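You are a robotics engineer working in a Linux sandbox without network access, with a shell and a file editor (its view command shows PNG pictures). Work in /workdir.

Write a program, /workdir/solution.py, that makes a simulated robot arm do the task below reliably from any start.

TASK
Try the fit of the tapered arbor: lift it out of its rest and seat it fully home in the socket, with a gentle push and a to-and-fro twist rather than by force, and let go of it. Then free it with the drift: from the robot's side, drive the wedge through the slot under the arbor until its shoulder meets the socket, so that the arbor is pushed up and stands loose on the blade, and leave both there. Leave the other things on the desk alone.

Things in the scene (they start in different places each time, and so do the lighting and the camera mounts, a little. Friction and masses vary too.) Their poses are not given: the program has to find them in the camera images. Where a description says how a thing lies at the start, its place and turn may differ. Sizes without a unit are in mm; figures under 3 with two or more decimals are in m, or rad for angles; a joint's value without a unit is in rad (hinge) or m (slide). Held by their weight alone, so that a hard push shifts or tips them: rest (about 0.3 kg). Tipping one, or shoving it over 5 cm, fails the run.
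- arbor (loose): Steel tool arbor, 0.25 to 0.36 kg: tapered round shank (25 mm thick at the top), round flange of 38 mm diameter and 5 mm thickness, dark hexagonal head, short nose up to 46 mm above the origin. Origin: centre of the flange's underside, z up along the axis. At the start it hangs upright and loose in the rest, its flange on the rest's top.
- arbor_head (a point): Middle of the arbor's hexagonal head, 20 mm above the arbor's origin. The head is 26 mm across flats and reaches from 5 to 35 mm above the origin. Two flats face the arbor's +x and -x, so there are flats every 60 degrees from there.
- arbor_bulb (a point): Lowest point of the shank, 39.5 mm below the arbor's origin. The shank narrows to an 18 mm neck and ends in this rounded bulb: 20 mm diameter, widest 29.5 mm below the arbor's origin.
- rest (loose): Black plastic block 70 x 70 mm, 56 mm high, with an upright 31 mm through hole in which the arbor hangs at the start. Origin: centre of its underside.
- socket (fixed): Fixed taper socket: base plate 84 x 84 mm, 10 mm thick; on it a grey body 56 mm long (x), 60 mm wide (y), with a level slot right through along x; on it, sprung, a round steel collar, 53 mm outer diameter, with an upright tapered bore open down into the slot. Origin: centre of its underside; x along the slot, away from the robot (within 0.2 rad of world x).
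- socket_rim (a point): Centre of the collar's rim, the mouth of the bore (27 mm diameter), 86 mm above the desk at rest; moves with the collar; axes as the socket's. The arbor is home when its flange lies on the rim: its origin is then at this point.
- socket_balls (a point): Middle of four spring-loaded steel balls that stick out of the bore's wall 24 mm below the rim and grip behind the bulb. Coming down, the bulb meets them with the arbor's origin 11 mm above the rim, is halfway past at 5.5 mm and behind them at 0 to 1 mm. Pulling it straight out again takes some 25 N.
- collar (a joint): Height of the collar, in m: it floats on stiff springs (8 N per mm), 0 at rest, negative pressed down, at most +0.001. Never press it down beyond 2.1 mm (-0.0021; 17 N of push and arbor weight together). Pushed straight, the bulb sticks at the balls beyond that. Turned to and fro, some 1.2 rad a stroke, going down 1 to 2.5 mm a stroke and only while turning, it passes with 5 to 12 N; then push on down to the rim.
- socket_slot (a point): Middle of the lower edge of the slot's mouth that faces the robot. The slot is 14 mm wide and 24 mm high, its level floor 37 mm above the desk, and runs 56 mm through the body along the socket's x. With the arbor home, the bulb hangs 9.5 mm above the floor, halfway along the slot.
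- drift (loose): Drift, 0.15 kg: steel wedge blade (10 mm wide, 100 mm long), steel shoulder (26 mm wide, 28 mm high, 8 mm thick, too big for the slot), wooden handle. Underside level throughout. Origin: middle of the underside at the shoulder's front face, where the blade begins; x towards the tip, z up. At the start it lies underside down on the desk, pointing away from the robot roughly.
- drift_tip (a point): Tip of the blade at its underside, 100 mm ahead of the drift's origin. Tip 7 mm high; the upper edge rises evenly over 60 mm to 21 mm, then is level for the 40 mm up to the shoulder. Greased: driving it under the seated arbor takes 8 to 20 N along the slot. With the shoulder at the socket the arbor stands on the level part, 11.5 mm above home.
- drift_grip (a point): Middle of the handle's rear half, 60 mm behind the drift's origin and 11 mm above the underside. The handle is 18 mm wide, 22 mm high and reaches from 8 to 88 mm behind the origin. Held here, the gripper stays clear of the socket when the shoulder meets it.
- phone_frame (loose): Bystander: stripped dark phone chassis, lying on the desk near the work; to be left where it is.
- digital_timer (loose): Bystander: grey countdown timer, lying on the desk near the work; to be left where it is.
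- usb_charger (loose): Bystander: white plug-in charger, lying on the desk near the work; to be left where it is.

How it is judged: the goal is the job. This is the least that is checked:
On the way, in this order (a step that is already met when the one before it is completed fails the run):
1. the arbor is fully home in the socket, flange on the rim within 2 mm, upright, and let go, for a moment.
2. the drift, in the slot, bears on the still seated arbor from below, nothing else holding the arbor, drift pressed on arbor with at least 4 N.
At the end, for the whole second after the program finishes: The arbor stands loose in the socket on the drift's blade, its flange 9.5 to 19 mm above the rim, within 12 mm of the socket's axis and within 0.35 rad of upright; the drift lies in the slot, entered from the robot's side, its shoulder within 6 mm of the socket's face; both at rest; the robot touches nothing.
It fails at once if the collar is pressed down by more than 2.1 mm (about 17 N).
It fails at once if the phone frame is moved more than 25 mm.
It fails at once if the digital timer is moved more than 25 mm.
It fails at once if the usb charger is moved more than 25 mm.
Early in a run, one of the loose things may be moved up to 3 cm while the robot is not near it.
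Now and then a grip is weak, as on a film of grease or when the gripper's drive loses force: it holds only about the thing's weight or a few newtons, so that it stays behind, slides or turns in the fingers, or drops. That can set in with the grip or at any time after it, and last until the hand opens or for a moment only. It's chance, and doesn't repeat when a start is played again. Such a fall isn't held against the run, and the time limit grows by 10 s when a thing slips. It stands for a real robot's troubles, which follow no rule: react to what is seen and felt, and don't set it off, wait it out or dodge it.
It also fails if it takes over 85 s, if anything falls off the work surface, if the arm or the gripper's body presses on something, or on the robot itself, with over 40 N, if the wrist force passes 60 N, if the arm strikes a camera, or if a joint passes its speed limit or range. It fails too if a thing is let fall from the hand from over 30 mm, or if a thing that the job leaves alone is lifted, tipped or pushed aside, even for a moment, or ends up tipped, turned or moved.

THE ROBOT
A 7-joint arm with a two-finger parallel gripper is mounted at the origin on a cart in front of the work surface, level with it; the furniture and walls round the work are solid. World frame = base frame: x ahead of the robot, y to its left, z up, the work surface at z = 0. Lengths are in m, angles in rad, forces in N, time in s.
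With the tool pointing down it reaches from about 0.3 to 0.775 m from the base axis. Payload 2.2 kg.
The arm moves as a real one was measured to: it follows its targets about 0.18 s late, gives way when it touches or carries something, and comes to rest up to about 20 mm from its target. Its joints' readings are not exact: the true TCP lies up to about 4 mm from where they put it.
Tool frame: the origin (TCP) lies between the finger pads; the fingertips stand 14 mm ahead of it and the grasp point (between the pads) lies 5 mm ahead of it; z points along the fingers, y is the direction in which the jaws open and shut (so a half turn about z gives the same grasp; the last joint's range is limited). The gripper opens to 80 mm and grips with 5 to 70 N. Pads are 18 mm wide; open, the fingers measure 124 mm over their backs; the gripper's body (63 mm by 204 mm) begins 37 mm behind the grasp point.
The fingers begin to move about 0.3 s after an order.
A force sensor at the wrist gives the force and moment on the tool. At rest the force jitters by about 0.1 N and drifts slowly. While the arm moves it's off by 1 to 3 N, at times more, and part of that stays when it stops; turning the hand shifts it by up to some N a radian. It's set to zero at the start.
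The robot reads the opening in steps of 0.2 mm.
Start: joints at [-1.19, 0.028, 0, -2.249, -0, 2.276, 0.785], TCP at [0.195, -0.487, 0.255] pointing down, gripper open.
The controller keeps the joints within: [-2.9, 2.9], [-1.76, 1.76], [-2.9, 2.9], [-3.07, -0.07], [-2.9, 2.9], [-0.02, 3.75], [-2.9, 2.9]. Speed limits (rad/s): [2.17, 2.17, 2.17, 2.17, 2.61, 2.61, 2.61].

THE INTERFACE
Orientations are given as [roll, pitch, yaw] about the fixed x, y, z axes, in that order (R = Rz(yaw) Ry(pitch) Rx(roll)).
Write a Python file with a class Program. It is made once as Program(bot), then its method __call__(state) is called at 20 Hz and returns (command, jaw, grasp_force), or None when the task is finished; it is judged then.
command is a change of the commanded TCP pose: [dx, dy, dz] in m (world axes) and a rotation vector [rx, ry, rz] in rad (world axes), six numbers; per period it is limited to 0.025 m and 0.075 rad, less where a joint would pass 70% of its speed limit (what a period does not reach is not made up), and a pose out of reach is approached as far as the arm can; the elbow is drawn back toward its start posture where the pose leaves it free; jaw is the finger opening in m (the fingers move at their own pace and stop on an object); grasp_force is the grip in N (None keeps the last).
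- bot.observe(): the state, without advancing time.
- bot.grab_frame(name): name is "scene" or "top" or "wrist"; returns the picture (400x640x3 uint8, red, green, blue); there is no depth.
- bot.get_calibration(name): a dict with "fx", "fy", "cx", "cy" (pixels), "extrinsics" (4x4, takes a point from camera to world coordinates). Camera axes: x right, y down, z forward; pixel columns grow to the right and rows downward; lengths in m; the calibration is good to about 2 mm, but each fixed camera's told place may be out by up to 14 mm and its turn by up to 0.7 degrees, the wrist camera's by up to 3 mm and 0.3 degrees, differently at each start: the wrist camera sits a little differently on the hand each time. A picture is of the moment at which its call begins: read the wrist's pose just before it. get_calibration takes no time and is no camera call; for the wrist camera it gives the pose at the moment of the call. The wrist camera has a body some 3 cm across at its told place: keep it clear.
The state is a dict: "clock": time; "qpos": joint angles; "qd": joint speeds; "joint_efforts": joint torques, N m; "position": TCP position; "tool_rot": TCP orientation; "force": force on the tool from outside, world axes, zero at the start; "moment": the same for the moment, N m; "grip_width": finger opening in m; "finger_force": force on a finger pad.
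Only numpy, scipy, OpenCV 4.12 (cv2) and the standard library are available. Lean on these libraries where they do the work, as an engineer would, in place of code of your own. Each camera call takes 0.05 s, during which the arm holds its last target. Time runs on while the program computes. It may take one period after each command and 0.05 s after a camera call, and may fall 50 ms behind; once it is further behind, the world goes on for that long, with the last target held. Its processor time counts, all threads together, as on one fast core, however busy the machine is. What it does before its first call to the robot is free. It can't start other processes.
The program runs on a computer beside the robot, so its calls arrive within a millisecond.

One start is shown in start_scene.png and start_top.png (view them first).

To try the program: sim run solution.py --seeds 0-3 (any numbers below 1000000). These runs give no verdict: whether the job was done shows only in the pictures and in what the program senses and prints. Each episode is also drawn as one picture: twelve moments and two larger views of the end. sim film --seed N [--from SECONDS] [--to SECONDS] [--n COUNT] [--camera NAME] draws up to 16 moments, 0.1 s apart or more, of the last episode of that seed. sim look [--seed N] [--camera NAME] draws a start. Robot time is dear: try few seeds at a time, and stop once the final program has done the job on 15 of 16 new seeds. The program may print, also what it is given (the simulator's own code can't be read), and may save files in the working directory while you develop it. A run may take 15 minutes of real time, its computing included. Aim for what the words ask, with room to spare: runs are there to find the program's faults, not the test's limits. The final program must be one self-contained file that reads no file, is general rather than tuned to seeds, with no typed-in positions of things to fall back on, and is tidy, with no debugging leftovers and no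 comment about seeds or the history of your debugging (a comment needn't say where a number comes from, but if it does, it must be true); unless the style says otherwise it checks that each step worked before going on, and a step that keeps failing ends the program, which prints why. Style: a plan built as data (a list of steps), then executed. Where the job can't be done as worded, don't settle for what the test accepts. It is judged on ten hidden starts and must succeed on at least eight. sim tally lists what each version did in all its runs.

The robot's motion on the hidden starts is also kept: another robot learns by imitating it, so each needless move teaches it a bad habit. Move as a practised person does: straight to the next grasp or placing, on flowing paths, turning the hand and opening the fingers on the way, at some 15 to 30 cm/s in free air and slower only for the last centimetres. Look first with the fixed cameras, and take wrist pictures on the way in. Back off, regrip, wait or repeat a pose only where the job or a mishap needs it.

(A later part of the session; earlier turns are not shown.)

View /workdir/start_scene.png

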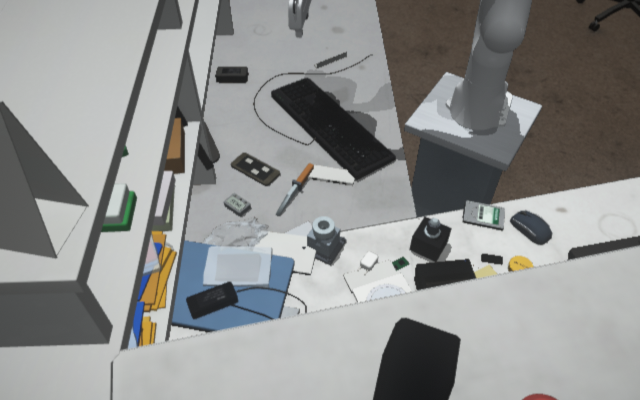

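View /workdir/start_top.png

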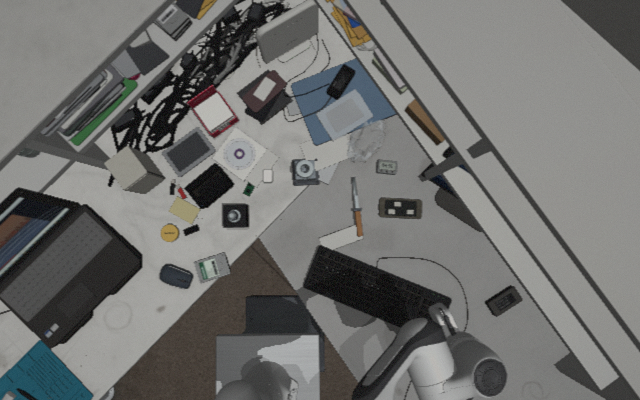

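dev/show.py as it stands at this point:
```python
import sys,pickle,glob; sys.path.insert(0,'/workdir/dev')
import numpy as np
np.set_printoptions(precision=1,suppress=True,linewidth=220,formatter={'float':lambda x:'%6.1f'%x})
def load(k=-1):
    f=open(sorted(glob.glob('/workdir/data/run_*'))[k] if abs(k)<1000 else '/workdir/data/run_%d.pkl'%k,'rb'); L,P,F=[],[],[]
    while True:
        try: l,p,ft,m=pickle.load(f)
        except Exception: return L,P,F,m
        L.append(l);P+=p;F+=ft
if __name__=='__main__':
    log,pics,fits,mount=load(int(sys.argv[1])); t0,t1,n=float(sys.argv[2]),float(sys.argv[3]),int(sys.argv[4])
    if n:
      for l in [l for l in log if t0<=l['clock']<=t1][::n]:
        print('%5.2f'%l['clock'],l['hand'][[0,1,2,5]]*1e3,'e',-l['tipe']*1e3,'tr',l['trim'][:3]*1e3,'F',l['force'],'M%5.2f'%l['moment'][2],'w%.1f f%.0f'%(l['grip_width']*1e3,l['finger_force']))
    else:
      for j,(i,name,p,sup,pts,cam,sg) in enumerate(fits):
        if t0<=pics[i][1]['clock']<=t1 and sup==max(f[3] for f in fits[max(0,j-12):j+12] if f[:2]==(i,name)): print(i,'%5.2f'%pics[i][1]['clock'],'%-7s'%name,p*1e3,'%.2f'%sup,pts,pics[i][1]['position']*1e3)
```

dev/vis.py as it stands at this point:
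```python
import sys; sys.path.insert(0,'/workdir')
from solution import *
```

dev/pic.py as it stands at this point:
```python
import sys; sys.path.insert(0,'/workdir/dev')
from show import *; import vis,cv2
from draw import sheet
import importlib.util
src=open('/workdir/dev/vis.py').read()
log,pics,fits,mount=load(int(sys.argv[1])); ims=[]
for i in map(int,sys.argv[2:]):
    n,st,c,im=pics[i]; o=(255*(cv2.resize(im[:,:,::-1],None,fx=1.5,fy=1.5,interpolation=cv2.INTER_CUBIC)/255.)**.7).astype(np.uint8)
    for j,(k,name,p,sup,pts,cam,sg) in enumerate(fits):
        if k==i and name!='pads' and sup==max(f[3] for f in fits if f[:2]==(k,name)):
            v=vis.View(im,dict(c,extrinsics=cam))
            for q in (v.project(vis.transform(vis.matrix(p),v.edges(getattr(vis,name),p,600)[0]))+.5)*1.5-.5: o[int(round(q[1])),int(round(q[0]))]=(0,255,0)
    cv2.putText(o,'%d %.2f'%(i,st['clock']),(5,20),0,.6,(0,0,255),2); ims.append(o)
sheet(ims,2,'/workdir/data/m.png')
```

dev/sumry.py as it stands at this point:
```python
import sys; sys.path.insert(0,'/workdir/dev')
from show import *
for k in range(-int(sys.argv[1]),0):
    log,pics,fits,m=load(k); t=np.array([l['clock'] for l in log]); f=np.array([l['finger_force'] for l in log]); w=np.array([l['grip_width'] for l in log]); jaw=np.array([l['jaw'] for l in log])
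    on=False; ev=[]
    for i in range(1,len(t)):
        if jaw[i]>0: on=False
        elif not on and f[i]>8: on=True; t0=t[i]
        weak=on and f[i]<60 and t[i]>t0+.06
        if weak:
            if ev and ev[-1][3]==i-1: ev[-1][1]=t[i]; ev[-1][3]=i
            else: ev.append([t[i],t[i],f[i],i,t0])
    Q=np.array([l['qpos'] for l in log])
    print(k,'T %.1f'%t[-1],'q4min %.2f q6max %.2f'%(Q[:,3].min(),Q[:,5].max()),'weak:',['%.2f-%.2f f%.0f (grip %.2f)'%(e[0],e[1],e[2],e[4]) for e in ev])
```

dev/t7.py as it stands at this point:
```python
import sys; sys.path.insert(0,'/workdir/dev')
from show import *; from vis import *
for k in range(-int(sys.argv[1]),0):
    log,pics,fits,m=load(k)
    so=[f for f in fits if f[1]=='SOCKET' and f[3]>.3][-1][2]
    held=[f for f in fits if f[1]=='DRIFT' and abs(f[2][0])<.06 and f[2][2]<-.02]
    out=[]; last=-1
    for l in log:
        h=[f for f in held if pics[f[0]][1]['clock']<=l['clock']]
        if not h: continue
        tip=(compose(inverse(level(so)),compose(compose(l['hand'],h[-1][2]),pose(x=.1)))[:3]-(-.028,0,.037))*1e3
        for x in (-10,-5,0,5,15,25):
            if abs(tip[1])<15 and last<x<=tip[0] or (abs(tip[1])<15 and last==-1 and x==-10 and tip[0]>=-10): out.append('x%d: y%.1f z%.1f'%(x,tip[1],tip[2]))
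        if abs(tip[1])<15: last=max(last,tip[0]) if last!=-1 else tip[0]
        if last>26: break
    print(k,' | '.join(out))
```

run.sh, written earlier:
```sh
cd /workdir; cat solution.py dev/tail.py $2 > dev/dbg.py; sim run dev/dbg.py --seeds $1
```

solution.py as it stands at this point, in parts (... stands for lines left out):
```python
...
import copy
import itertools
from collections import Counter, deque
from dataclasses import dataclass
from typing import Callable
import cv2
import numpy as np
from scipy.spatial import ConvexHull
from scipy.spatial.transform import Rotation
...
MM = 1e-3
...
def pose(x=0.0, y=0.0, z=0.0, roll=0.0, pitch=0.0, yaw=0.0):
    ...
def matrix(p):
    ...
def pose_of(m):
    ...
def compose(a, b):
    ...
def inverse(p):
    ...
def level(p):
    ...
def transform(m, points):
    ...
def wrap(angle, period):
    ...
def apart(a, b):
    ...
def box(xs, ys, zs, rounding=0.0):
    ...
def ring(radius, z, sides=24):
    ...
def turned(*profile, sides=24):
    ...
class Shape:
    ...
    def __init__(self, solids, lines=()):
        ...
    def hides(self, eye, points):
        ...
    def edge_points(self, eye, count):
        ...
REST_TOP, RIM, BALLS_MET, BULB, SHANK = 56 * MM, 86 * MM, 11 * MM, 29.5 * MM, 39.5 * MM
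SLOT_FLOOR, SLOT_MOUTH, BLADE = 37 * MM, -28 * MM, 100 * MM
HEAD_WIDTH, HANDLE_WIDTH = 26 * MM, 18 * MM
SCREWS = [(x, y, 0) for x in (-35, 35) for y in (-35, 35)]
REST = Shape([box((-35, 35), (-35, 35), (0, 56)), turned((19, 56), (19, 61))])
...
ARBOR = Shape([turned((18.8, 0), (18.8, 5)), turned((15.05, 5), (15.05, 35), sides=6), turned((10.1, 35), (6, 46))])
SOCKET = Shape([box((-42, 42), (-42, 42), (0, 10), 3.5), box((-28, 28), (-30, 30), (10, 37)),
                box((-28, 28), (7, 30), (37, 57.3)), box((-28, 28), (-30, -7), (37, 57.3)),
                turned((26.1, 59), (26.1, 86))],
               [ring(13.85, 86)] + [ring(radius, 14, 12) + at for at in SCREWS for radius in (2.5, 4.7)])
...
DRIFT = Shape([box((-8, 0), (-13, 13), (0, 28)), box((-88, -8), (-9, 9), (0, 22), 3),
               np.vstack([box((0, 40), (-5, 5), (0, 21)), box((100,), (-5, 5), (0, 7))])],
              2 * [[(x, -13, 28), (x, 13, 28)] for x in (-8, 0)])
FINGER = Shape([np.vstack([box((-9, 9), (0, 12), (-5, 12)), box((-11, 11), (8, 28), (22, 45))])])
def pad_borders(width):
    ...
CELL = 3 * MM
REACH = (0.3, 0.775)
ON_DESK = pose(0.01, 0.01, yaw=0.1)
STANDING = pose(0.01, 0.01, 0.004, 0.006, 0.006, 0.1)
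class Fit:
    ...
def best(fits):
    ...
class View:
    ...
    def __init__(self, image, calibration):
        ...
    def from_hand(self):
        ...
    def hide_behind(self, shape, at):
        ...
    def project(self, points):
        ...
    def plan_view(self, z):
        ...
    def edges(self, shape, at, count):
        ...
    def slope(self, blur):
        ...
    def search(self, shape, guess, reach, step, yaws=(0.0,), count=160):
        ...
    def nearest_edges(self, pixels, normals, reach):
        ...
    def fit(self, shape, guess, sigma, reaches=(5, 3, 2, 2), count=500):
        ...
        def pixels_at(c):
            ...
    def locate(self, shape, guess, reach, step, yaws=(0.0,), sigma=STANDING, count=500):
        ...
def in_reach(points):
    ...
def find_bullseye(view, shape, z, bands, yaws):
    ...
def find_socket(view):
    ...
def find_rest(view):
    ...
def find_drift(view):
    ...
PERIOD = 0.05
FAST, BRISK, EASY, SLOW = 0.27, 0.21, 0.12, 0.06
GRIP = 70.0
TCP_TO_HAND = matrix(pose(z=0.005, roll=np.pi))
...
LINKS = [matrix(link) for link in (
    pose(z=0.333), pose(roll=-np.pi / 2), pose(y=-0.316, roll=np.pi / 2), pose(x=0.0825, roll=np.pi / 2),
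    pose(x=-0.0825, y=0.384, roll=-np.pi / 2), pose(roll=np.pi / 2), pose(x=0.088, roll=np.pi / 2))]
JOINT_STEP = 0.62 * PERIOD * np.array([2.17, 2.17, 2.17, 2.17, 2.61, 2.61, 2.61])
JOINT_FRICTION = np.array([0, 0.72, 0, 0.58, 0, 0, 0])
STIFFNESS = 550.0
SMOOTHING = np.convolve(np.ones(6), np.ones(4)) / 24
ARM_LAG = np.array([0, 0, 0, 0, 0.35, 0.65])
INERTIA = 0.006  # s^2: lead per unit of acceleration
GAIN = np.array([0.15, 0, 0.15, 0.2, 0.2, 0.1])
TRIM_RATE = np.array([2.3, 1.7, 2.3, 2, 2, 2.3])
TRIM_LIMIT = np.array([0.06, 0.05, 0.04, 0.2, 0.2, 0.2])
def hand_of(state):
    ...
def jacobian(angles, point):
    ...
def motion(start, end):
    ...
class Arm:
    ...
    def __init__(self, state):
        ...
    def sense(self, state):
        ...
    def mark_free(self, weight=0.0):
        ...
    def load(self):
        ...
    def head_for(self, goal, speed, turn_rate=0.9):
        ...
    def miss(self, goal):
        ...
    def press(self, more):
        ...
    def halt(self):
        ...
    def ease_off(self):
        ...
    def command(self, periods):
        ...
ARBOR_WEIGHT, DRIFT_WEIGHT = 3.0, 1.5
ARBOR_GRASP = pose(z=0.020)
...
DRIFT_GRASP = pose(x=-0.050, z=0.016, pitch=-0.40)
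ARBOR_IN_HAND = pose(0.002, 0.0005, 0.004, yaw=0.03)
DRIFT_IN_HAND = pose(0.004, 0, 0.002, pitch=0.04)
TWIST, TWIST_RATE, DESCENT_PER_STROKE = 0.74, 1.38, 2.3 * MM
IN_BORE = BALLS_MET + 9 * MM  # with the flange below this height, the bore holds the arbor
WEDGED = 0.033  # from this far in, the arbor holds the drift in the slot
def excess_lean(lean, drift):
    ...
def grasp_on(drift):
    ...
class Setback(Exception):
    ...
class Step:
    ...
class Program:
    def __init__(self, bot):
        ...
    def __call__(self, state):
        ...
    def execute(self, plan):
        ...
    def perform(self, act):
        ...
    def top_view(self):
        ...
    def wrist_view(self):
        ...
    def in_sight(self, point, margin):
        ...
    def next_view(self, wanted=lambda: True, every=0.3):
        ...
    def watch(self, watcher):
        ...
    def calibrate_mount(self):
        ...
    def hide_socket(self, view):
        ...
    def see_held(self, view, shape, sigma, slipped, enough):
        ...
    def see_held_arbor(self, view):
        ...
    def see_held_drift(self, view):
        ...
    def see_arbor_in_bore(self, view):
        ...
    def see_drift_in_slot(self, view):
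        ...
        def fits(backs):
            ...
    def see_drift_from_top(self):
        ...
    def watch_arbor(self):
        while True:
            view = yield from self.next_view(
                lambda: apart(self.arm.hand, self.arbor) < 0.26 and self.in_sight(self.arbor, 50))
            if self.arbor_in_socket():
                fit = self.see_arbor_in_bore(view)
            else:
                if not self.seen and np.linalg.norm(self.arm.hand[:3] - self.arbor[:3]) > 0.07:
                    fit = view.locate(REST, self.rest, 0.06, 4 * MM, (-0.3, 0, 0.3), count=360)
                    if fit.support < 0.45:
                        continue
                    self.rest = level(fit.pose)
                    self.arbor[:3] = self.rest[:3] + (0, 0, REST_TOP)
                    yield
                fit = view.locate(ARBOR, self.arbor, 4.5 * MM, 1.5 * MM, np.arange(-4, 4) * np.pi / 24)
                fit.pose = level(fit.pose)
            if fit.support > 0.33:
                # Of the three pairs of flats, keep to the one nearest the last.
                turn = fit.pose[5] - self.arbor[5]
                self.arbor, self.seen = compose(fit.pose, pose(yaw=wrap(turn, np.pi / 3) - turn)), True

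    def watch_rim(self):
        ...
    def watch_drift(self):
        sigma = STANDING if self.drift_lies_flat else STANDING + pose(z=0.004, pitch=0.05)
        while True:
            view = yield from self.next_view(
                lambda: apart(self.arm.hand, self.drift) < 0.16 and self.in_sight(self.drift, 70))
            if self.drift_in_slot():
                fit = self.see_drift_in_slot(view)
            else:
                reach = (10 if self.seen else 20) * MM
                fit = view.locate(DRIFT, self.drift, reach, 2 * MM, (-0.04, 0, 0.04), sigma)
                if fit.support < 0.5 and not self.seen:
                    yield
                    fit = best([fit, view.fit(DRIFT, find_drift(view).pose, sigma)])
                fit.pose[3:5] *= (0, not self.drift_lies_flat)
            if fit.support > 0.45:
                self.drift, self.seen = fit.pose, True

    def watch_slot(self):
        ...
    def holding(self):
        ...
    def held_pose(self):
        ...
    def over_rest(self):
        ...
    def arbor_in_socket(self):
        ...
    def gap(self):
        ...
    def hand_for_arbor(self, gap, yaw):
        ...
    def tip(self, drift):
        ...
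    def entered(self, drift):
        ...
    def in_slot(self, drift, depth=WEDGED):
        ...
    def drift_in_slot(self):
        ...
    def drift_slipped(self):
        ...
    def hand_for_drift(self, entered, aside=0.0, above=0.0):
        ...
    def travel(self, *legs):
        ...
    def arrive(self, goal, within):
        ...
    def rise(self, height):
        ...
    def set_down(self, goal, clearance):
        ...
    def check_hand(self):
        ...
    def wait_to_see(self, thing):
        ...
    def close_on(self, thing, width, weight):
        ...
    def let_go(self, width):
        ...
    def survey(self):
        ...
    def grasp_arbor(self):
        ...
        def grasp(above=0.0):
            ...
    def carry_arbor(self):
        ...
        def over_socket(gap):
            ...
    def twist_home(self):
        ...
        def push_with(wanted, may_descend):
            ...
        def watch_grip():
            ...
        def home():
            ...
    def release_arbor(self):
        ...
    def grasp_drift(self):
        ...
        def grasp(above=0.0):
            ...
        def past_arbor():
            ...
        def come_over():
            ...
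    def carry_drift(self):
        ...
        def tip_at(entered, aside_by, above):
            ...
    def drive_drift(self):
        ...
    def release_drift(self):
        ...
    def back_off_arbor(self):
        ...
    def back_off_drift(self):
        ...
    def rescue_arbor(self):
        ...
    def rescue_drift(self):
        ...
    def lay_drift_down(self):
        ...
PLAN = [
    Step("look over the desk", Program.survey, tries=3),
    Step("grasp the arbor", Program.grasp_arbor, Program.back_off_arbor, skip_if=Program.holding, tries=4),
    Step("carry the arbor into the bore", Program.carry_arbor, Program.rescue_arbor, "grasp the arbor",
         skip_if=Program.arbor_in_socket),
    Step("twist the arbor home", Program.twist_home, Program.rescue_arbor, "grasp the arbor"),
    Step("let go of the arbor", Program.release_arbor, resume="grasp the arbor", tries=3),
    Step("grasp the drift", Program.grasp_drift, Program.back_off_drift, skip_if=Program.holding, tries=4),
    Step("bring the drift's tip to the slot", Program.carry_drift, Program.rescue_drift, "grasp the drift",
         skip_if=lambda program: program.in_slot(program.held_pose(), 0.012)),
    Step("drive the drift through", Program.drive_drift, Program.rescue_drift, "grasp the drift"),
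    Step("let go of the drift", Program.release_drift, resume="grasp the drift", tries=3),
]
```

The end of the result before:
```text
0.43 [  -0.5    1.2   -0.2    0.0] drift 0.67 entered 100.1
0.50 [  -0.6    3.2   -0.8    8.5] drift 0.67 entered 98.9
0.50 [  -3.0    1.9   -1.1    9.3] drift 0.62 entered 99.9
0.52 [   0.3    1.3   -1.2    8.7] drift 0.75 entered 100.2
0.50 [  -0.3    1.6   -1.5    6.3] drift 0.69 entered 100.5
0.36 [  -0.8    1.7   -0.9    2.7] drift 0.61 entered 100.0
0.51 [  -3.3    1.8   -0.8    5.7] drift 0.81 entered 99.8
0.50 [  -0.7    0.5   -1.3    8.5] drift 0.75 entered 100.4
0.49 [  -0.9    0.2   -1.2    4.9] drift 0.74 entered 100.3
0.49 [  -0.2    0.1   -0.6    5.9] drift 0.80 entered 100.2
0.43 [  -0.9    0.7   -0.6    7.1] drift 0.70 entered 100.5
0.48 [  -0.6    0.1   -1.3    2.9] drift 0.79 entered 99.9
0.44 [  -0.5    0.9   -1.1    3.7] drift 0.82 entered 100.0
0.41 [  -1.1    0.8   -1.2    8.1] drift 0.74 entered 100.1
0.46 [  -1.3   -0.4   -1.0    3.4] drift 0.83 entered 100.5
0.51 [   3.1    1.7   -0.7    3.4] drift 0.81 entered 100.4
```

```bash
cd /workdir && cat > dev/t11.py <<'E'
import sys; sys.path.insert(0,'/workdir/dev')
from show import *; from vis import *
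def ld(f):
    fh=open(f,'rb'); L,P,F=[],[],[]
    while True:
        try: l,p,ft,m=pickle.load(fh)
        except Exception: return L,P,F,m
        L.append(l);P+=p;F+=ft
for fn in sorted(glob.glob('/workdir/%s/run_*'%sys.argv[1])):
    log,pics,fits,m=ld(fn)
    tops=[i for i,p in enumerate(pics) if p[0]=='top']
    b=lambda name,idx: max([f for f in fits if f[1]==name and f[0] in idx],key=lambda f:f[3],default=None)
    s0,r0,d0=[b(n,(0,1)) for n in ('SOCKET','REST','DRIFT')]
    d1=b('DRIFT',tops[1:2])
    ar={}
    for f in fits:
        if f[1]=='ARBOR' and f[2][0]>.2 and pics[f[0]][1]['clock']<4.6: ar[f[0]]=f
    sw=[f for f in fits if f[1]=='SOCKET' and f[0]>2 and f[3]>.4][:1]
    a=list(ar.values())
    off=(sw[0][2]-s0[2])[:2] if sw else 0
    t=np.array([l['clock'] for l in log]); Fz=np.array([l['force'][2] for l in log]); w=np.array([l['grip_width'] for l in log]); z=np.array([l['hand'][2] for l in log]); x=np.array([l['hand'][0] for l in log])
    hold=(abs(w-.026)<.002)&(x>.58); air=hold&(z>.125)&(z<.15)
    print('rest moved',(a[-1][2][:2]-r0[2][:2]-off)*1e3,'drift moved',(d1[2]-d0[2])[:2]*1e3 if d1 else None,'%.2f'%(d1[3] if d1 else 0),'| collar %.1f |'%(Fz[hold].max()-np.median(Fz[air]) if air.any() else 0),' '.join('%.1fs:%.2f'%(pics[f[0]][1]['clock'],f[3]) for f in a))
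E
python3 dev/t11.py old
```

```text
rest moved [   1.4    6.8] drift moved None 0.00 | collar 11.3 | 2.3s:0.72 2.5s:0.67 2.8s:0.64 3.0s:0.59 3.3s:0.61 3.5s:0.56 3.8s:0.56 4.1s:0.56
rest moved [   2.4    8.2] drift moved [  22.3  -12.2] 0.68 | collar 10.5 | 2.2s:0.74 2.5s:0.74 2.9s:0.79 3.1s:0.76 3.5s:0.66 3.8s:0.60 4.0s:0.64 4.3s:0.63
rest moved [  -0.9    7.3] drift moved None 0.00 | collar 10.4 | 2.4s:0.70 2.6s:0.66 3.0s:0.70 3.2s:0.69 3.5s:0.65 3.9s:0.66 4.2s:0.66
rest moved [   2.8    4.4] drift moved [  23.5   13.4] 0.53 | collar 11.3 | 2.4s:0.64 2.7s:0.67 3.0s:0.61 3.3s:0.59 3.6s:0.62 3.9s:0.62
rest moved [   4.4    5.6] drift moved [  21.1   -8.3] 0.79 | collar 10.9 | 2.2s:0.73 2.5s:0.65 2.8s:0.56 3.1s:0.55 3.4s:0.55 3.7s:0.55 4.0s:0.53
rest moved [  -1.6    6.2] drift moved [ -25.5   11.8] 0.76 | collar 9.8 | 2.3s:0.71 2.6s:0.71 2.9s:0.67 3.2s:0.70 3.5s:0.70 3.8s:0.66 4.1s:0.58 4.4s:0.58
rest moved [  -1.0    7.5] drift moved [  26.6   -7.8] 0.72 | collar 10.0 | 2.3s:0.76 2.6s:0.65 2.9s:0.67 3.2s:0.73 3.5s:0.67 3.8s:0.70 4.1s:0.65
rest moved [   7.4   85.9] drift moved [  51.3   53.9] 0.78 | collar 10.5 | 2.3s:0.60 2.6s:0.57 2.9s:0.64 3.2s:0.69 3.5s:0.68 3.8s:0.64 4.1s:0.59
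rest moved [   4.4    6.1] drift moved [  32.8   -1.8] 0.64 | collar 10.7 | 2.4s:0.69 2.7s:0.70 3.0s:0.69 3.3s:0.70 3.6s:0.77 3.9s:0.72
rest moved [   0.6    6.4] drift moved [  14.8    3.2] 0.80 | collar 10.7 | 2.2s:0.66 2.5s:0.61 2.8s:0.62 3.1s:0.57 3.4s:0.65 3.7s:0.67 4.0s:0.62
rest moved [   3.8    6.9] drift moved [ -12.6   -7.5] 0.84 | collar 11.2 | 2.4s:0.72 2.6s:0.70 3.0s:0.60 3.2s:0.63 3.5s:0.61 3.9s:0.56
rest moved [   4.5    6.3] drift moved [  23.7   -2.8] 0.73 | collar 10.4 | 2.4s:0.70 2.7s:0.69 3.0s:0.69 3.3s:0.71 3.6s:0.77 3.9s:0.72
rest moved [   0.7    5.3] drift moved [   6.1  -20.2] 0.65 | collar 10.6 | 2.4s:0.73 2.6s:0.74 3.0s:0.62 3.2s:0.64 3.5s:0.68 3.9s:0.66
rest moved [   1.0    8.8] drift moved [  -0.9   25.5] 0.56 | collar 9.9 | 2.3s:0.58 2.6s:0.53 2.9s:0.48 3.2s:0.46 3.5s:0.59 3.8s:0.73 4.1s:0.71 4.4s:0.66
rest moved [   1.1    5.7] drift moved None 0.00 | collar 0.0 | 2.2s:0.76 2.5s:0.65 2.8s:0.69 3.1s:0.75 3.4s:0.74 3.7s:0.76 4.0s:0.73
rest moved [   2.3    5.4] drift moved [  -6.1  -26.9] 0.79 | collar 10.3 | 2.5s:0.73 2.8s:0.71 3.1s:0.64 3.4s:0.67 3.7s:0.62 4.0s:0.60
rest moved [   5.2    7.1] drift moved [  20.7   -5.3] 0.73 | collar 10.7 | 2.4s:0.71 2.7s:0.61 3.0s:0.60 3.3s:0.55 3.6s:0.57 3.9s:0.60 4.2s:0.57
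rest moved [  -0.2    6.6] drift moved [  26.9   19.6] 0.64 | collar 11.4 | 2.2s:0.43 2.5s:0.39 2.8s:0.36 3.1s:0.33 3.4s:0.51 3.7s:0.70 4.0s:0.69 4.3s:0.68
rest moved [   3.3    3.2] drift moved [  17.8  -30.5] 0.76 | collar 12.1 | 2.6s:0.75 2.9s:0.69 3.2s:0.66 3.5s:0.69 3.8s:0.71 4.1s:0.71
rest moved [   2.3    3.9] drift moved [  17.1  -11.1] 0.79 | collar 11.6 | 2.2s:0.75 2.5s:0.68 2.9s:0.69 3.1s:0.67 3.5s:0.68 3.8s:0.68 4.0s:0.62
rest moved [   3.9    5.4] drift moved [  -0.8  -23.9] 0.62 | collar 10.3 | 2.1s:0.67 2.4s:0.64 2.7s:0.56 3.0s:0.57 3.3s:0.61 3.6s:0.56
rest moved [  -0.0    6.5] drift moved [  21.3  -17.6] 0.60 | collar 10.4 | 2.4s:0.71 2.7s:0.70 3.0s:0.74 3.3s:0.69 3.6s:0.74 3.9s:0.72 4.2s:0.69
rest moved [   0.7    6.2] drift moved [  14.5    3.2] 0.83 | collar 9.9 | 2.2s:0.66 2.5s:0.60 2.9s:0.63 3.1s:0.59 3.5s:0.64 3.8s:0.66 4.0s:0.61
```

```bash
cd /workdir && f=$(ls old/run_* | sed -n 18p); cp $f data/run_9; python3 dev/show.py -1 2 5 0; python3 dev/pic.py -1 2 4 5 7; rm data/run_9
```

View /workdir/data/m.png

```text
2  2.24 REST    [ 524.5   60.3   -4.0    0.0    0.0 -112.7] 0.59 340 [ 408.2 -115.2  182.0]
2  2.24 ARBOR   [ 524.9   60.9   51.2    0.7    0.3 -245.2] 0.43 357 [ 408.2 -115.2  182.0]
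3  2.54 ARBOR   [ 522.9   59.3   52.2    2.1    0.4 -337.2] 0.39 451 [ 444.7  -57.8  170.6]
4  2.84 ARBOR   [ 521.4   58.7   53.6   -1.6   -0.9 -264.7] 0.36 460 [ 479.9   -1.5  158.8]
5  3.14 ARBOR   [ 521.6   58.3   57.6   -0.5   -0.9 -451.5] 0.33 459 [ 510.0   46.1  141.7]
6  3.44 ARBOR   [ 519.2   58.6   54.9   -4.6   -0.3 -283.8] 0.51 450 [ 522.5   59.4  114.8]
7  3.74 ARBOR   [ 519.0   58.9   55.4   -3.5   -1.0 -310.4] 0.70 449 [ 523.4   59.0   95.8]
8  4.04 ARBOR   [ 518.8   59.3   55.4   -3.0   -1.6 -301.2] 0.69 444 [ 522.8   59.1   90.1]
9  4.34 ARBOR   [ 518.8   59.1   55.5   -3.0   -1.2 -299.8] 0.68 443 [ 519.3   60.4   83.7]
```

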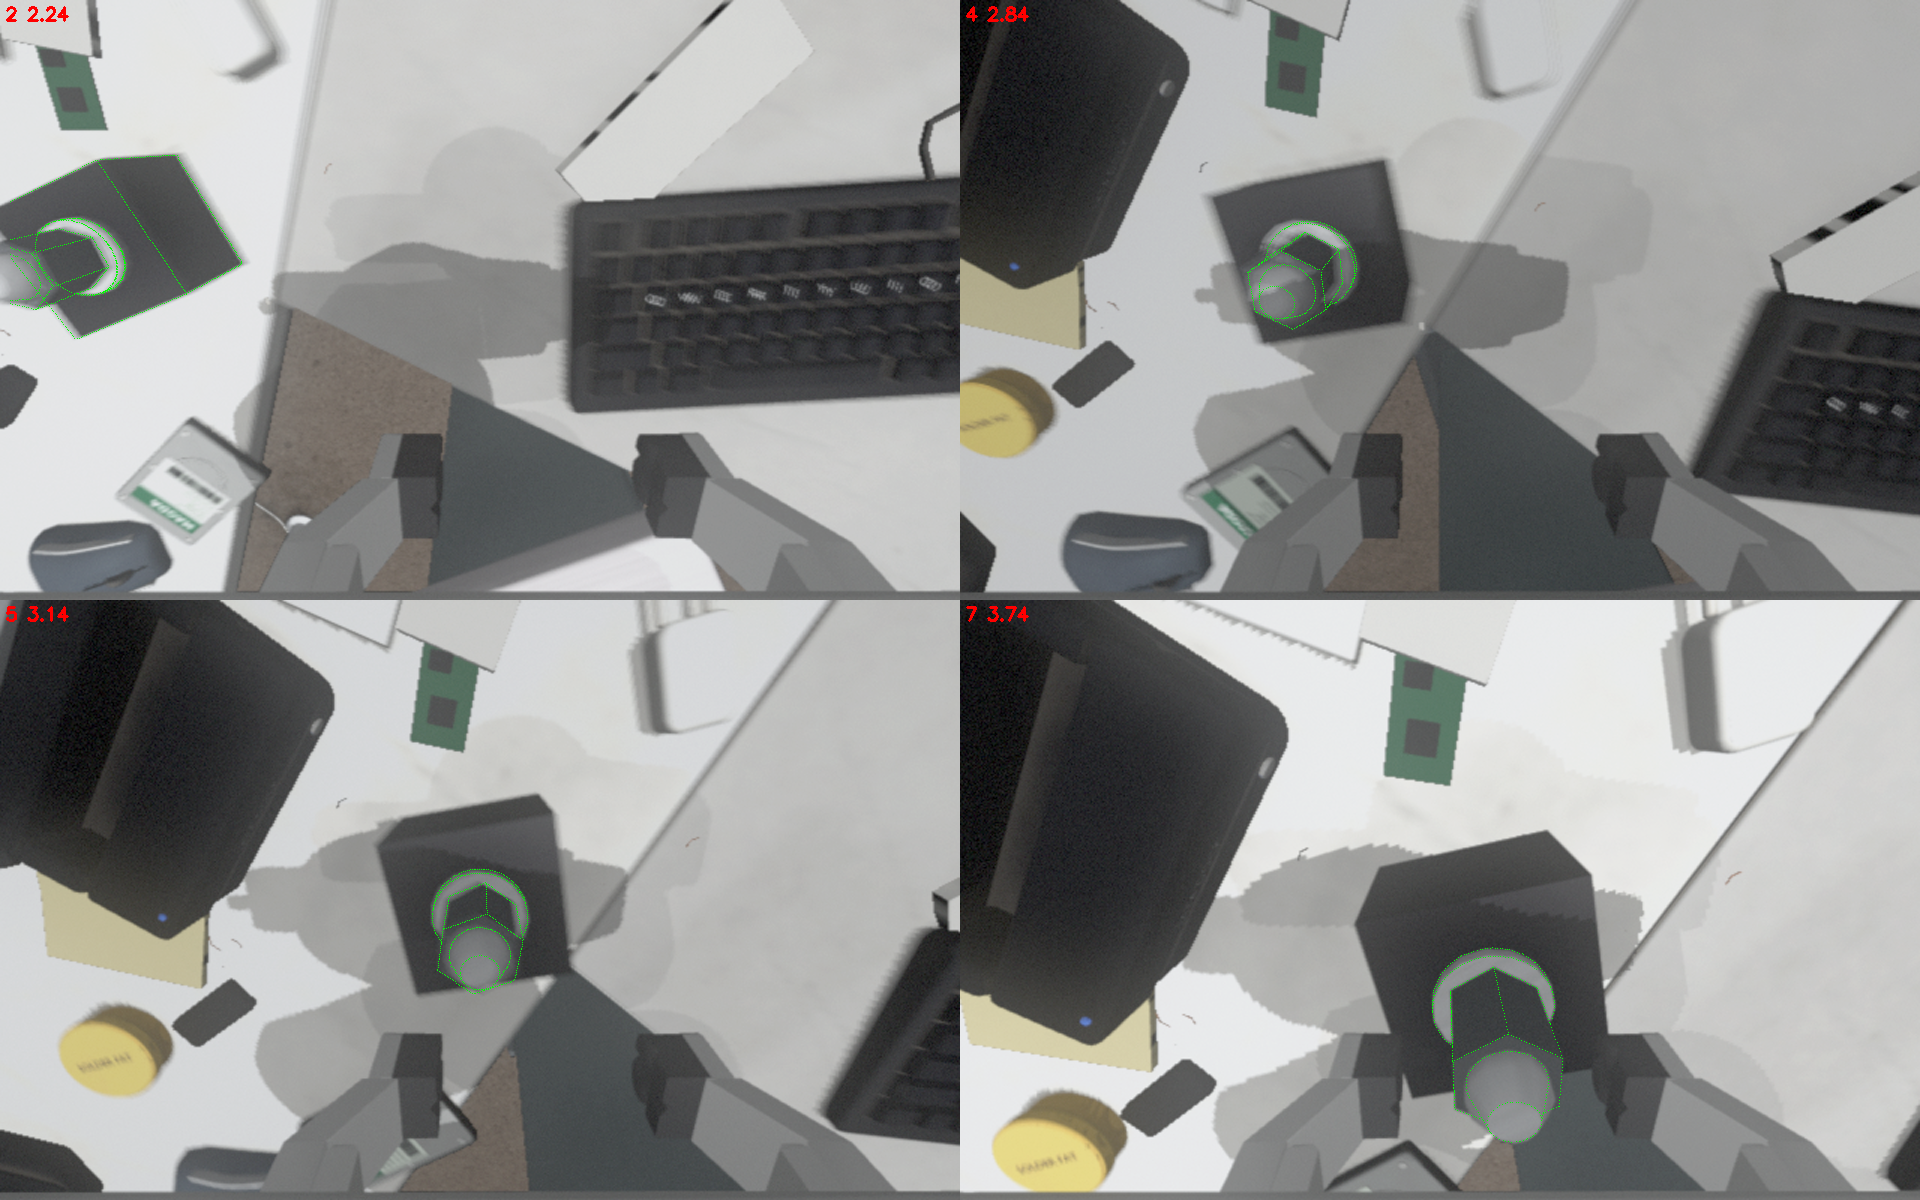

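```bash
cd /workdir && python3 - <<'E'
s=open('solution.py').read()
def rep(a,b,n=1):
    global s
    assert s.count(a)==n,(s.count(a),a)
    s=s.replace(a,b)
rep('''            if fit.support > 0.33:
                # Of the three''','''            self.seen = fit.support > 0.3
            if self.seen:
                # Of the three''')
rep("self.arbor, self.seen = compose(fit.pose, pose(yaw=wrap(turn, np.pi / 3) - turn)), True","self.arbor = compose(fit.pose, pose(yaw=wrap(turn, np.pi / 3) - turn))")
rep('''            if fit.support > 0.45:
                self.drift, self.seen = fit.pose, True
''','''            self.seen = fit.support > 0.45
            if self.seen:
                self.drift = fit.pose
''')
open('solution.py','w').write(s)
E
cat > dev/spd.py <<'E'
import sys,cv2; sys.path.insert(0,'/workdir/dev')
from show import *
img=np.full((900,1500,3),255,np.uint8)
for r,k in enumerate(map(int,sys.argv[1:])):
    log=load(k)[0]; t=np.array([l['clock'] for l in log]); p=np.array([l['hand'] for l in log]); w=np.array([l['grip_width'] for l in log])
    v=np.linalg.norm(np.diff(p[:,:3],axis=0),axis=1)/np.diff(t); om=np.linalg.norm(np.diff(p[:,3:],axis=0),axis=1)/np.diff(t); y0=290+300*r
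    for s in range(0,30): cv2.line(img,(s*50,y0),(s*50,y0-280),(230,230,230)); cv2.putText(img,str(s),(s*50,y0+9),0,.35,(0,0,0))
    for s in (0,.1,.2,.3): cv2.line(img,(0,int(y0-s*900)),(1500,int(y0-s*900)),(200,200,200))
    for val,c in ((v*900,(255,0,0)),(om*100,(0,160,0)),(p[1:,2]*1000,(0,0,255)),(w[1:]*1000,(0,0,0))): cv2.polylines(img,[np.c_[t[1:]*50,y0-val].astype(np.int32)],False,c)
cv2.imwrite('/workdir/data/m.png',img)
E
rm -f data/run_*; sh dev/run.sh 24-26; python3 dev/sumry.py 3; python3 dev/end.py 3; python3 dev/t7.py 3; python3 dev/spd.py -1 -2 -3
```

View /workdir/data/m.png

```text
seed 24: ran (26.66 s, 0.11 s of it while the program computed)
  peaks (forces smoothed over 0.04 s; joint_speed as a share of its limit): {'wrist_N': 17.64, 'joint_speed': 0.49}
  printed:
    /workdir/data/run_1799218392026249.pkl
      0.1 s  done: look over the desk
      4.8 s  done: grasp the arbor
      8.6 s  done: carry the arbor into the bore
     13.4 s  done: twist the arbor home
     13.9 s  done: let go of the arbor
     17.6 s  done: grasp the drift
     20.8 s  done: bring the drift's tip to the slot
     24.2 s  done: drive the drift through
     25.3 s  done: let go of the drift
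seed 25: ran (25.45 s, 0.1 s of it while the program computed)
  peaks (forces smoothed over 0.04 s; joint_speed as a share of its limit): {'wrist_N': 18.25, 'joint_speed': 0.49}
  printed:
    /workdir/data/run_1799218392070031.pkl
      0.1 s  done: look over the desk
      4.5 s  done: grasp the arbor
      8.5 s  done: carry the arbor into the bore
     13.3 s  done: twist the arbor home
     13.8 s  done: let go of the arbor
     17.2 s  done: grasp the drift
     19.8 s  done: bring the drift's tip to the slot
     22.9 s  done: drive the drift through
     24.1 s  done: let go of the drift
seed 26: ran (26.91 s, 0.11 s of it while the program computed)
  peaks (forces smoothed over 0.04 s; joint_speed as a share of its limit): {'wrist_N': 17.58, 'joint_speed': 0.49}
  printed:
    /workdir/data/run_1799218391995688.pkl
      0.1 s  done: look over the desk
      5.0 s  done: grasp the arbor
      9.9 s  done: carry the arbor into the bore
     14.8 s  done: twist the arbor home
     15.2 s  done: let go of the arbor
     18.6 s  done: grasp the drift
     21.0 s  done: bring the drift's tip to the slot
     24.4 s  done: drive the drift through
     25.6 s  done: let go of the drift
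seed 24 drawn, picture: /workdir/pics/film_31_24.png
seed 25 drawn, picture: /workdir/pics/film_31_25.png
seed 26 drawn, picture: /workdir/pics/film_31_26.png
3 run
-3 T 25.6 q4min -2.80 q6max 3.40 weak: []
-2 T 25.3 q4min -2.79 q6max 3.46 weak: []
-1 T 24.1 q4min -2.73 q6max 3.37 weak: []
   bulb centre [   1.0   -0.2   66.8] clear of blade top by -1.9 -3 socket 0.62 | drift [   0.9    1.1   -0.2    0.8  -28.3    4.0] 0.78 | arbor [  -2.5   -1.9   10.0  -25.0 -131.7] 0.64
   bulb centre [   1.2   -0.7   67.9] clear of blade top by 0.3 -2 socket 0.63 | drift [   0.2    1.1   -0.9   -0.5  -16.0   -4.6] 0.72 | arbor [  -2.9    0.9   11.1 -118.4  -93.4] 0.67
   bulb centre [   0.6    0.2   68.0] clear of blade top by -2.5 -1 socket 0.57 | drift [   1.0    0.6    0.7   -1.0  -63.1    5.4] 0.71 | arbor [  -3.4   -1.4   11.2  -65.0 -130.8] 0.63
-3 x-10: y-2.0 z7.3 | x-5: y-5.6 z3.1 | x0: y-4.3 z5.1 | x5: y-2.9 z6.7 | x15: y-1.9 z6.7 | x25: y-1.2 z0.7
-2 x-10: y-3.1 z10.2 | x-5: y-2.2 z5.4 | x0: y0.3 z5.1 | x5: y-0.1 z7.5 | x15: y-1.3 z8.3 | x25: y-0.7 z2.4
-1 x-10: y-0.9 z8.8 | x-5: y-1.4 z4.7 | x0: y-1.0 z6.1 | x5: y-0.7 z7.2 | x15: y-0.5 z6.4 | x25: y-0.6 z1.1
```

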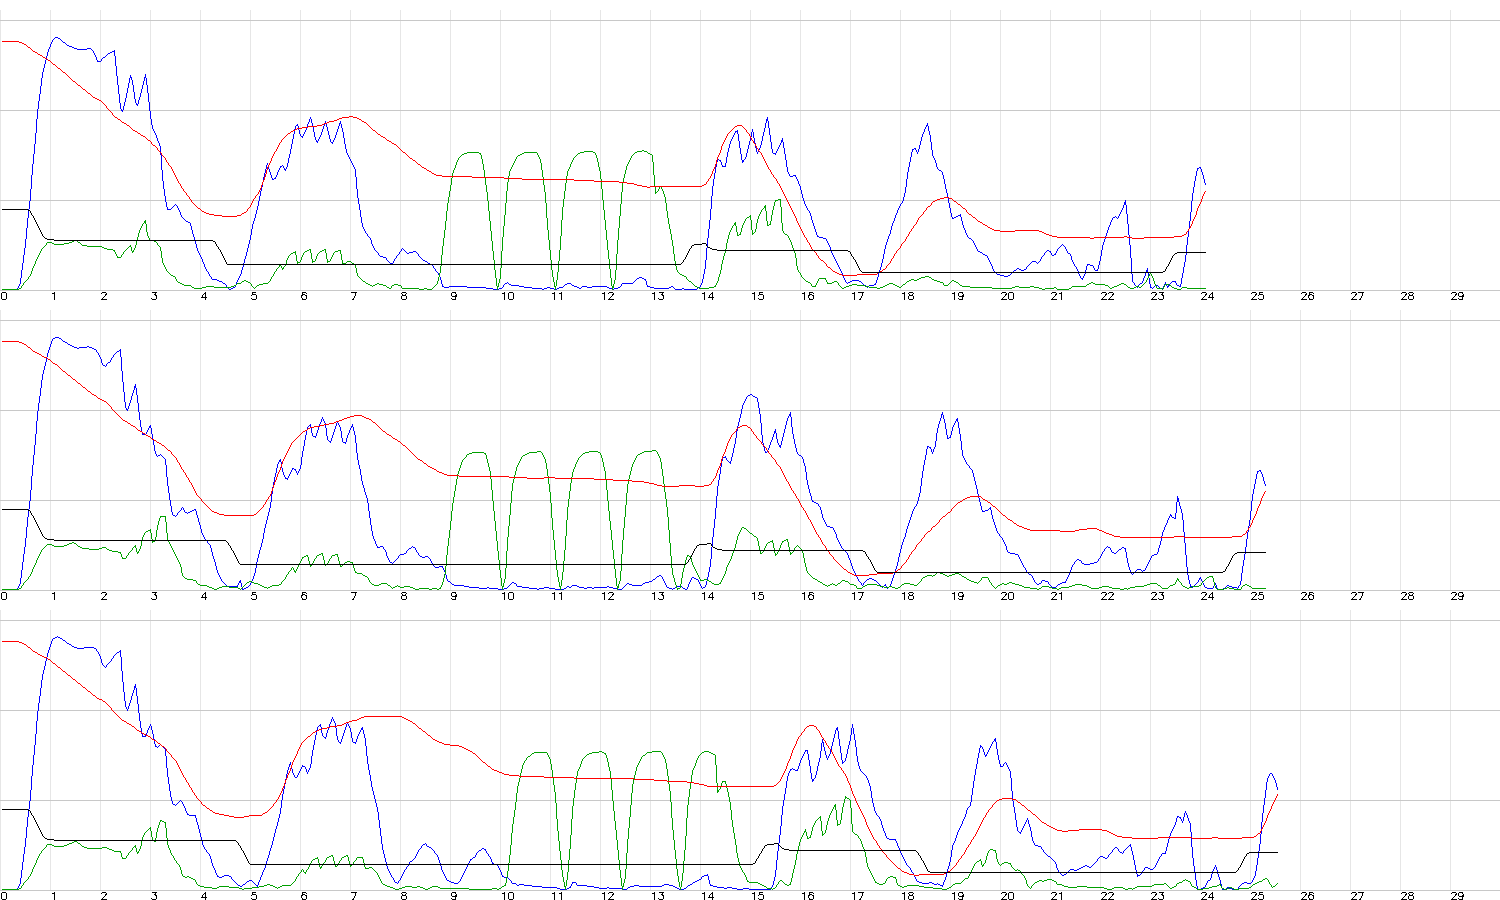

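```bash
cd /workdir && python3 dev/show.py -3 5 10 0 | grep -v ARBOR; python3 dev/show.py -3 18 26 0 | grep SOCKET; python3 dev/show.py -3 20.4 22.4 2; python3 dev/show.py -3 7 10 3
```

```text
15  6.86 SOCKET  [ 621.4 -145.6   -4.4   -5.0    1.5   49.4] 0.34 352 [ 550.0  -27.9  170.4]
16  7.16 SOCKET  [ 621.9 -143.5   -3.1   -3.9    2.8   38.4] 0.32 346 [ 576.7  -72.8  175.5]
17  7.46 SOCKET  [ 622.3 -141.3   -1.8   -6.6    3.4   44.5] 0.43 357 [ 600.0 -111.5  178.8]
18  7.76 SOCKET  [ 622.4 -140.2   -1.4   -8.2    1.8   45.7] 0.48 356 [ 611.1 -125.1  178.9]
19  8.06 SOCKET  [ 622.2 -140.1   -1.4   -9.3    2.3   49.9] 0.48 355 [ 611.6 -127.5  177.4]
20  8.36 SOCKET  [ 622.4 -140.1   -1.9   -9.0    2.6   46.4] 0.47 350 [ 613.0 -131.7  169.0]
21  8.66 SOCKET  [ 622.8 -139.4   -1.5   -9.2    3.0   45.1] 0.48 345 [ 618.8 -136.8  156.7]
22  8.96 SOCKET  [ 622.7 -138.9   -1.1   -9.7    2.9   47.8] 0.50 333 [ 622.2 -139.2  150.5]
23  9.26 SOCKET  [ 622.8 -138.8   -1.1  -10.2    2.8   50.8] 0.50 336 [ 623.1 -139.7  147.9]
24  9.56 SOCKET  [ 622.7 -138.4   -1.6   -9.2    2.8   49.7] 0.45 332 [ 621.9 -139.3  138.1]
39 18.91 SOCKET  [ 629.0 -132.7    0.1    0.0    0.0   54.2] 0.33 219 [ 502.5 -259.7   20.9]
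40 19.21 SOCKET  [ 629.0 -131.8   -0.1    0.0    0.0   58.3] 0.33 351 [ 500.8 -258.6   35.9]
41 19.51 SOCKET  [ 627.5 -130.1    0.8    0.0    0.0   59.3] 0.37 594 [ 488.7 -247.0   59.5]
42 19.81 SOCKET  [ 627.7 -129.6   -1.4    0.0    0.0   58.2] 0.37 567 [ 459.2 -222.5   85.8]
43 20.11 SOCKET  [ 626.7 -133.2    0.1    0.0    0.0   58.1] 0.55 286 [ 435.4 -186.5   96.1]
44 20.41 SOCKET  [ 626.0 -133.5    0.2    0.0    0.0   57.9] 0.67 156 [ 428.6 -159.7   91.3]
45 20.71 SOCKET  [ 625.4 -133.9    0.7    0.0    0.0   56.8] 0.77 141 [ 432.3 -144.6   79.0]
46 21.01 SOCKET  [ 625.8 -134.1    0.1    0.0    0.0   56.4] 0.80 109 [ 437.9 -145.1   67.6]
47 21.31 SOCKET  [ 625.6 -133.8    0.9    0.0    0.0   55.4] 0.80 133 [ 442.4 -146.4   63.3]
48 21.61 SOCKET  [ 625.5 -133.4    1.4    0.0    0.0   55.7] 0.60 235 [ 448.6 -144.3   64.8]
58 25.56 SOCKET  [ 623.7 -131.8    1.4    7.1   -1.8   62.6] 0.47 321 [ 534.5 -139.4  100.3]
20.41 [ 430.5 -159.6   86.7   92.9] e [  -6.9    4.2   -2.2   -7.9   15.5   28.8] tr [  -2.0    1.0    2.5] F [  -0.0    0.1   -1.6] M-0.01 w17.5 f70
20.56 [ 432.5 -150.4   80.4  101.6] e [  -6.1    4.8   -0.1  -19.3   14.8   37.9] tr [  -0.4    0.3    2.7] F [   0.7    0.6   -1.4] M 0.02 w17.5 f70
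20.66 [ 433.5 -145.7   76.4   99.5] e [  -5.9    5.6    0.9  -19.4   14.1   36.1] tr [   0.9   -0.6    2.5] F [   0.3    0.6   -1.1] M 0.03 w17.5 f70
20.81 [ 436.2 -143.7   70.0   87.5] e [  -4.8    3.3    0.9  -15.4   11.5   24.3] tr [   2.3   -1.5    2.3] F [   1.1    0.3   -1.5] M 0.01 w17.5 f70
20.91 [ 438.0 -143.9   66.1   79.9] e [  -4.4    1.5    1.1  -11.2    9.7   16.8] tr [   3.3   -1.8    2.1] F [   0.4    0.4   -1.8] M-0.01 w17.5 f70
21.01 [ 439.8 -145.0   63.0   70.5] e [  -3.2   -0.7   -0.5   -7.3    8.3    7.5] tr [   4.1   -1.8    2.1] F [   0.5    0.2   -1.5] M-0.01 w17.5 f70
21.16 [ 442.1 -146.2   59.8   59.7] e [  -1.7   -3.0   -1.4   -3.2    6.4   -3.0] tr [   4.9   -1.1    2.5] F [   0.5    0.7   -1.8] M-0.02 w17.5 f70
21.26 [ 443.4 -146.3   58.8   55.3] e [  -0.6   -3.6   -2.0   -1.6    5.6   -7.1] tr [   5.1   -0.5    2.9] F [   0.3    0.5   -2.0] M-0.01 w17.5 f70
21.41 [ 446.4 -145.7   59.0   53.1] e [   1.0   -3.3   -1.4   -1.5    3.2   -8.7] tr [   4.8    0.3    3.4] F [   0.3    0.3   -1.5] M-0.00 w17.5 f70
21.51 [ 448.5 -145.0   59.6   53.6] e [   0.5   -2.6   -0.4   -2.0    1.3   -7.8] tr [   4.6    0.8    3.6] F [  -0.0    0.3   -1.6] M-0.00 w17.5 f70
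21.61 [ 450.6 -144.2   60.2   55.4] e [   1.1   -1.6    0.6   -2.8   -0.9   -5.8] tr [   4.5    1.1    3.5] F [   0.2    0.2   -1.6] M-0.01 w17.5 f70
21.76 [ 454.4 -143.2   60.8   57.1] e [  -0.4   -0.8    1.6   -4.0   -3.8   -3.6] tr [   4.5    1.3    3.1] F [   0.3    0.1   -1.9] M-0.01 w17.5 f70
21.86 [ 457.0 -142.7   60.7   58.2] e [  -0.7   -0.4    1.7   -4.6   -5.5   -2.4] tr [   4.7    1.4    2.7] F [   0.7    0.9   -1.5] M-0.00 w17.5 f70
22.01 [ 462.1 -142.1   60.0   59.3] e [  -0.0    0.4    0.5   -5.8   -8.3   -1.3] tr [   4.6    1.4    2.5] F [   0.7    0.3   -1.2] M 0.01 w17.5 f70
22.11 [ 465.6 -141.6   59.1   59.7] e [  -0.6    0.6    0.4   -5.7   -9.8   -0.9] tr [   4.7    1.3    2.3] F [   0.6    0.1   -1.2] M 0.03 w17.5 f70
22.21 [ 468.9 -141.3   57.3   60.2] e [   0.6    0.7   -0.8   -5.7   -9.7   -0.5] tr [   4.7    1.3    1.9] F [   0.1    0.9   -1.2] M-0.00 w17.5 f70
22.36 [ 475.1 -140.7   54.0   60.0] e [  -0.3    0.8   -2.0   -3.0   -7.5   -0.8] tr [   4.7    1.3    1.5] F [   0.6    1.0   -1.7] M-0.01 w17.5 f70
 7.01 [ 564.2  -51.4  168.3  454.0] e [  -0.9    1.4    0.7   -3.5    3.4   -4.1] tr [   2.6   -0.3    4.2] F [   0.5   -0.6   -3.1] M-0.03 w25.7 f70
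 7.16 [ 576.7  -72.8  170.5  497.5] e [   0.9   -2.0    1.0   -2.7    4.6    4.0] tr [   2.9   -0.5    4.1] F [  -0.6    0.6   -3.0] M-0.02 w25.7 f70
 7.36 [ 593.7 -101.5  173.5  552.0] e [  -2.3    3.7    0.1   -1.5    4.6   -8.8] tr [   3.1   -0.8    4.0] F [  -0.1    0.3   -2.9] M-0.01 w25.7 f70
 7.56 [ 605.3 -118.9  174.0  589.9] e [  -0.1    2.0   -1.1    0.4    4.5   -1.9] tr [   3.3   -1.3    4.3] F [  -0.4   -0.3   -3.1] M-0.01 w25.7 f70
 7.71 [ 610.1 -124.3  173.9  600.1] e [   2.4    0.7   -1.6    0.9    3.8    0.4] tr [   2.8   -1.7    4.8] F [  -0.1    0.9   -3.2] M-0.04 w25.7 f70
 7.91 [ 612.1 -126.5  173.8  604.5] e [   4.0   -1.0   -1.1    1.0    2.7    4.5] tr [   1.0   -1.4    5.4] F [  -0.3    0.9   -3.5] M-0.03 w25.7 f70
 8.06 [ 611.6 -127.6  172.4  604.1] e [   2.5   -1.0   -0.6    2.8    3.8    4.1] tr [   0.0   -1.2    5.6] F [  -0.1    0.9   -3.2] M-0.02 w25.7 f70
 8.26 [ 611.8 -130.2  167.4  602.6] e [  -1.3    0.6    2.4    7.0    7.9    2.6] tr [   0.1   -1.2    5.1] F [  -0.7    0.3   -3.1] M-0.02 w25.7 f70
 8.46 [ 614.7 -133.5  159.8  601.4] e [  -2.1    0.9    2.1   10.9   11.2    1.4] tr [   0.8   -1.4    4.3] F [  -0.4    1.0   -3.0] M-0.02 w25.7 f70
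 8.61 [ 617.6 -136.0  153.5  600.7] e [  -2.0    1.2    1.8   10.2    9.9    0.7] tr [   1.5   -1.7    3.6] F [  -0.2    0.5   -3.5] M-0.03 w25.7 f70
 8.81 [ 621.2 -138.4  147.4  600.2] e [  -0.5    0.6   -0.2    6.4    5.7    0.2] tr [   1.8   -1.9    3.5] F [  -0.3    0.1   -3.6] M-0.02 w25.7 f70
 8.96 [ 622.2 -139.2  145.5  600.0] e [   0.2    0.1   -1.4    4.9    3.8   -0.0] tr [   1.8   -2.0    3.8] F [  -0.6    0.7   -3.4] M-0.03 w25.7 f70
 9.16 [ 622.7 -139.6  144.2  599.9] e [   0.6   -0.4   -0.3    3.1    1.6   -0.1] tr [   1.6   -1.9    4.3] F [  -0.5    0.6   -3.3] M-0.03 w25.7 f70
 9.36 [ 623.0 -139.7  140.4  599.8] e [   0.8   -0.6    1.2    1.6   -0.5   -0.2] tr [   1.3   -1.7    4.0] F [  -0.3    0.1   -3.0] M-0.02 w25.7 f70
 9.51 [ 622.2 -139.4  135.2  599.8] e [  -0.1   -0.5    1.9    1.8   -0.7   -0.2] tr [   1.2   -1.6    3.4] F [  -0.3    0.7   -3.2] M-0.02 w25.7 f70
 9.71 [ 621.1 -139.0  126.3  599.9] e [  -1.3   -0.5    0.5    2.2   -1.2   -0.1] tr [   1.6   -1.4    3.2] F [  -0.5    1.0   -3.2] M-0.02 w25.7 f70
 9.86 [ 621.2 -138.9  121.0  599.9] e [  -1.3   -0.6   -0.4    2.1   -1.8   -0.1] tr [   2.1   -1.2    2.2] F [   0.1    1.3   -3.3] M-0.03 w25.7 f70
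```

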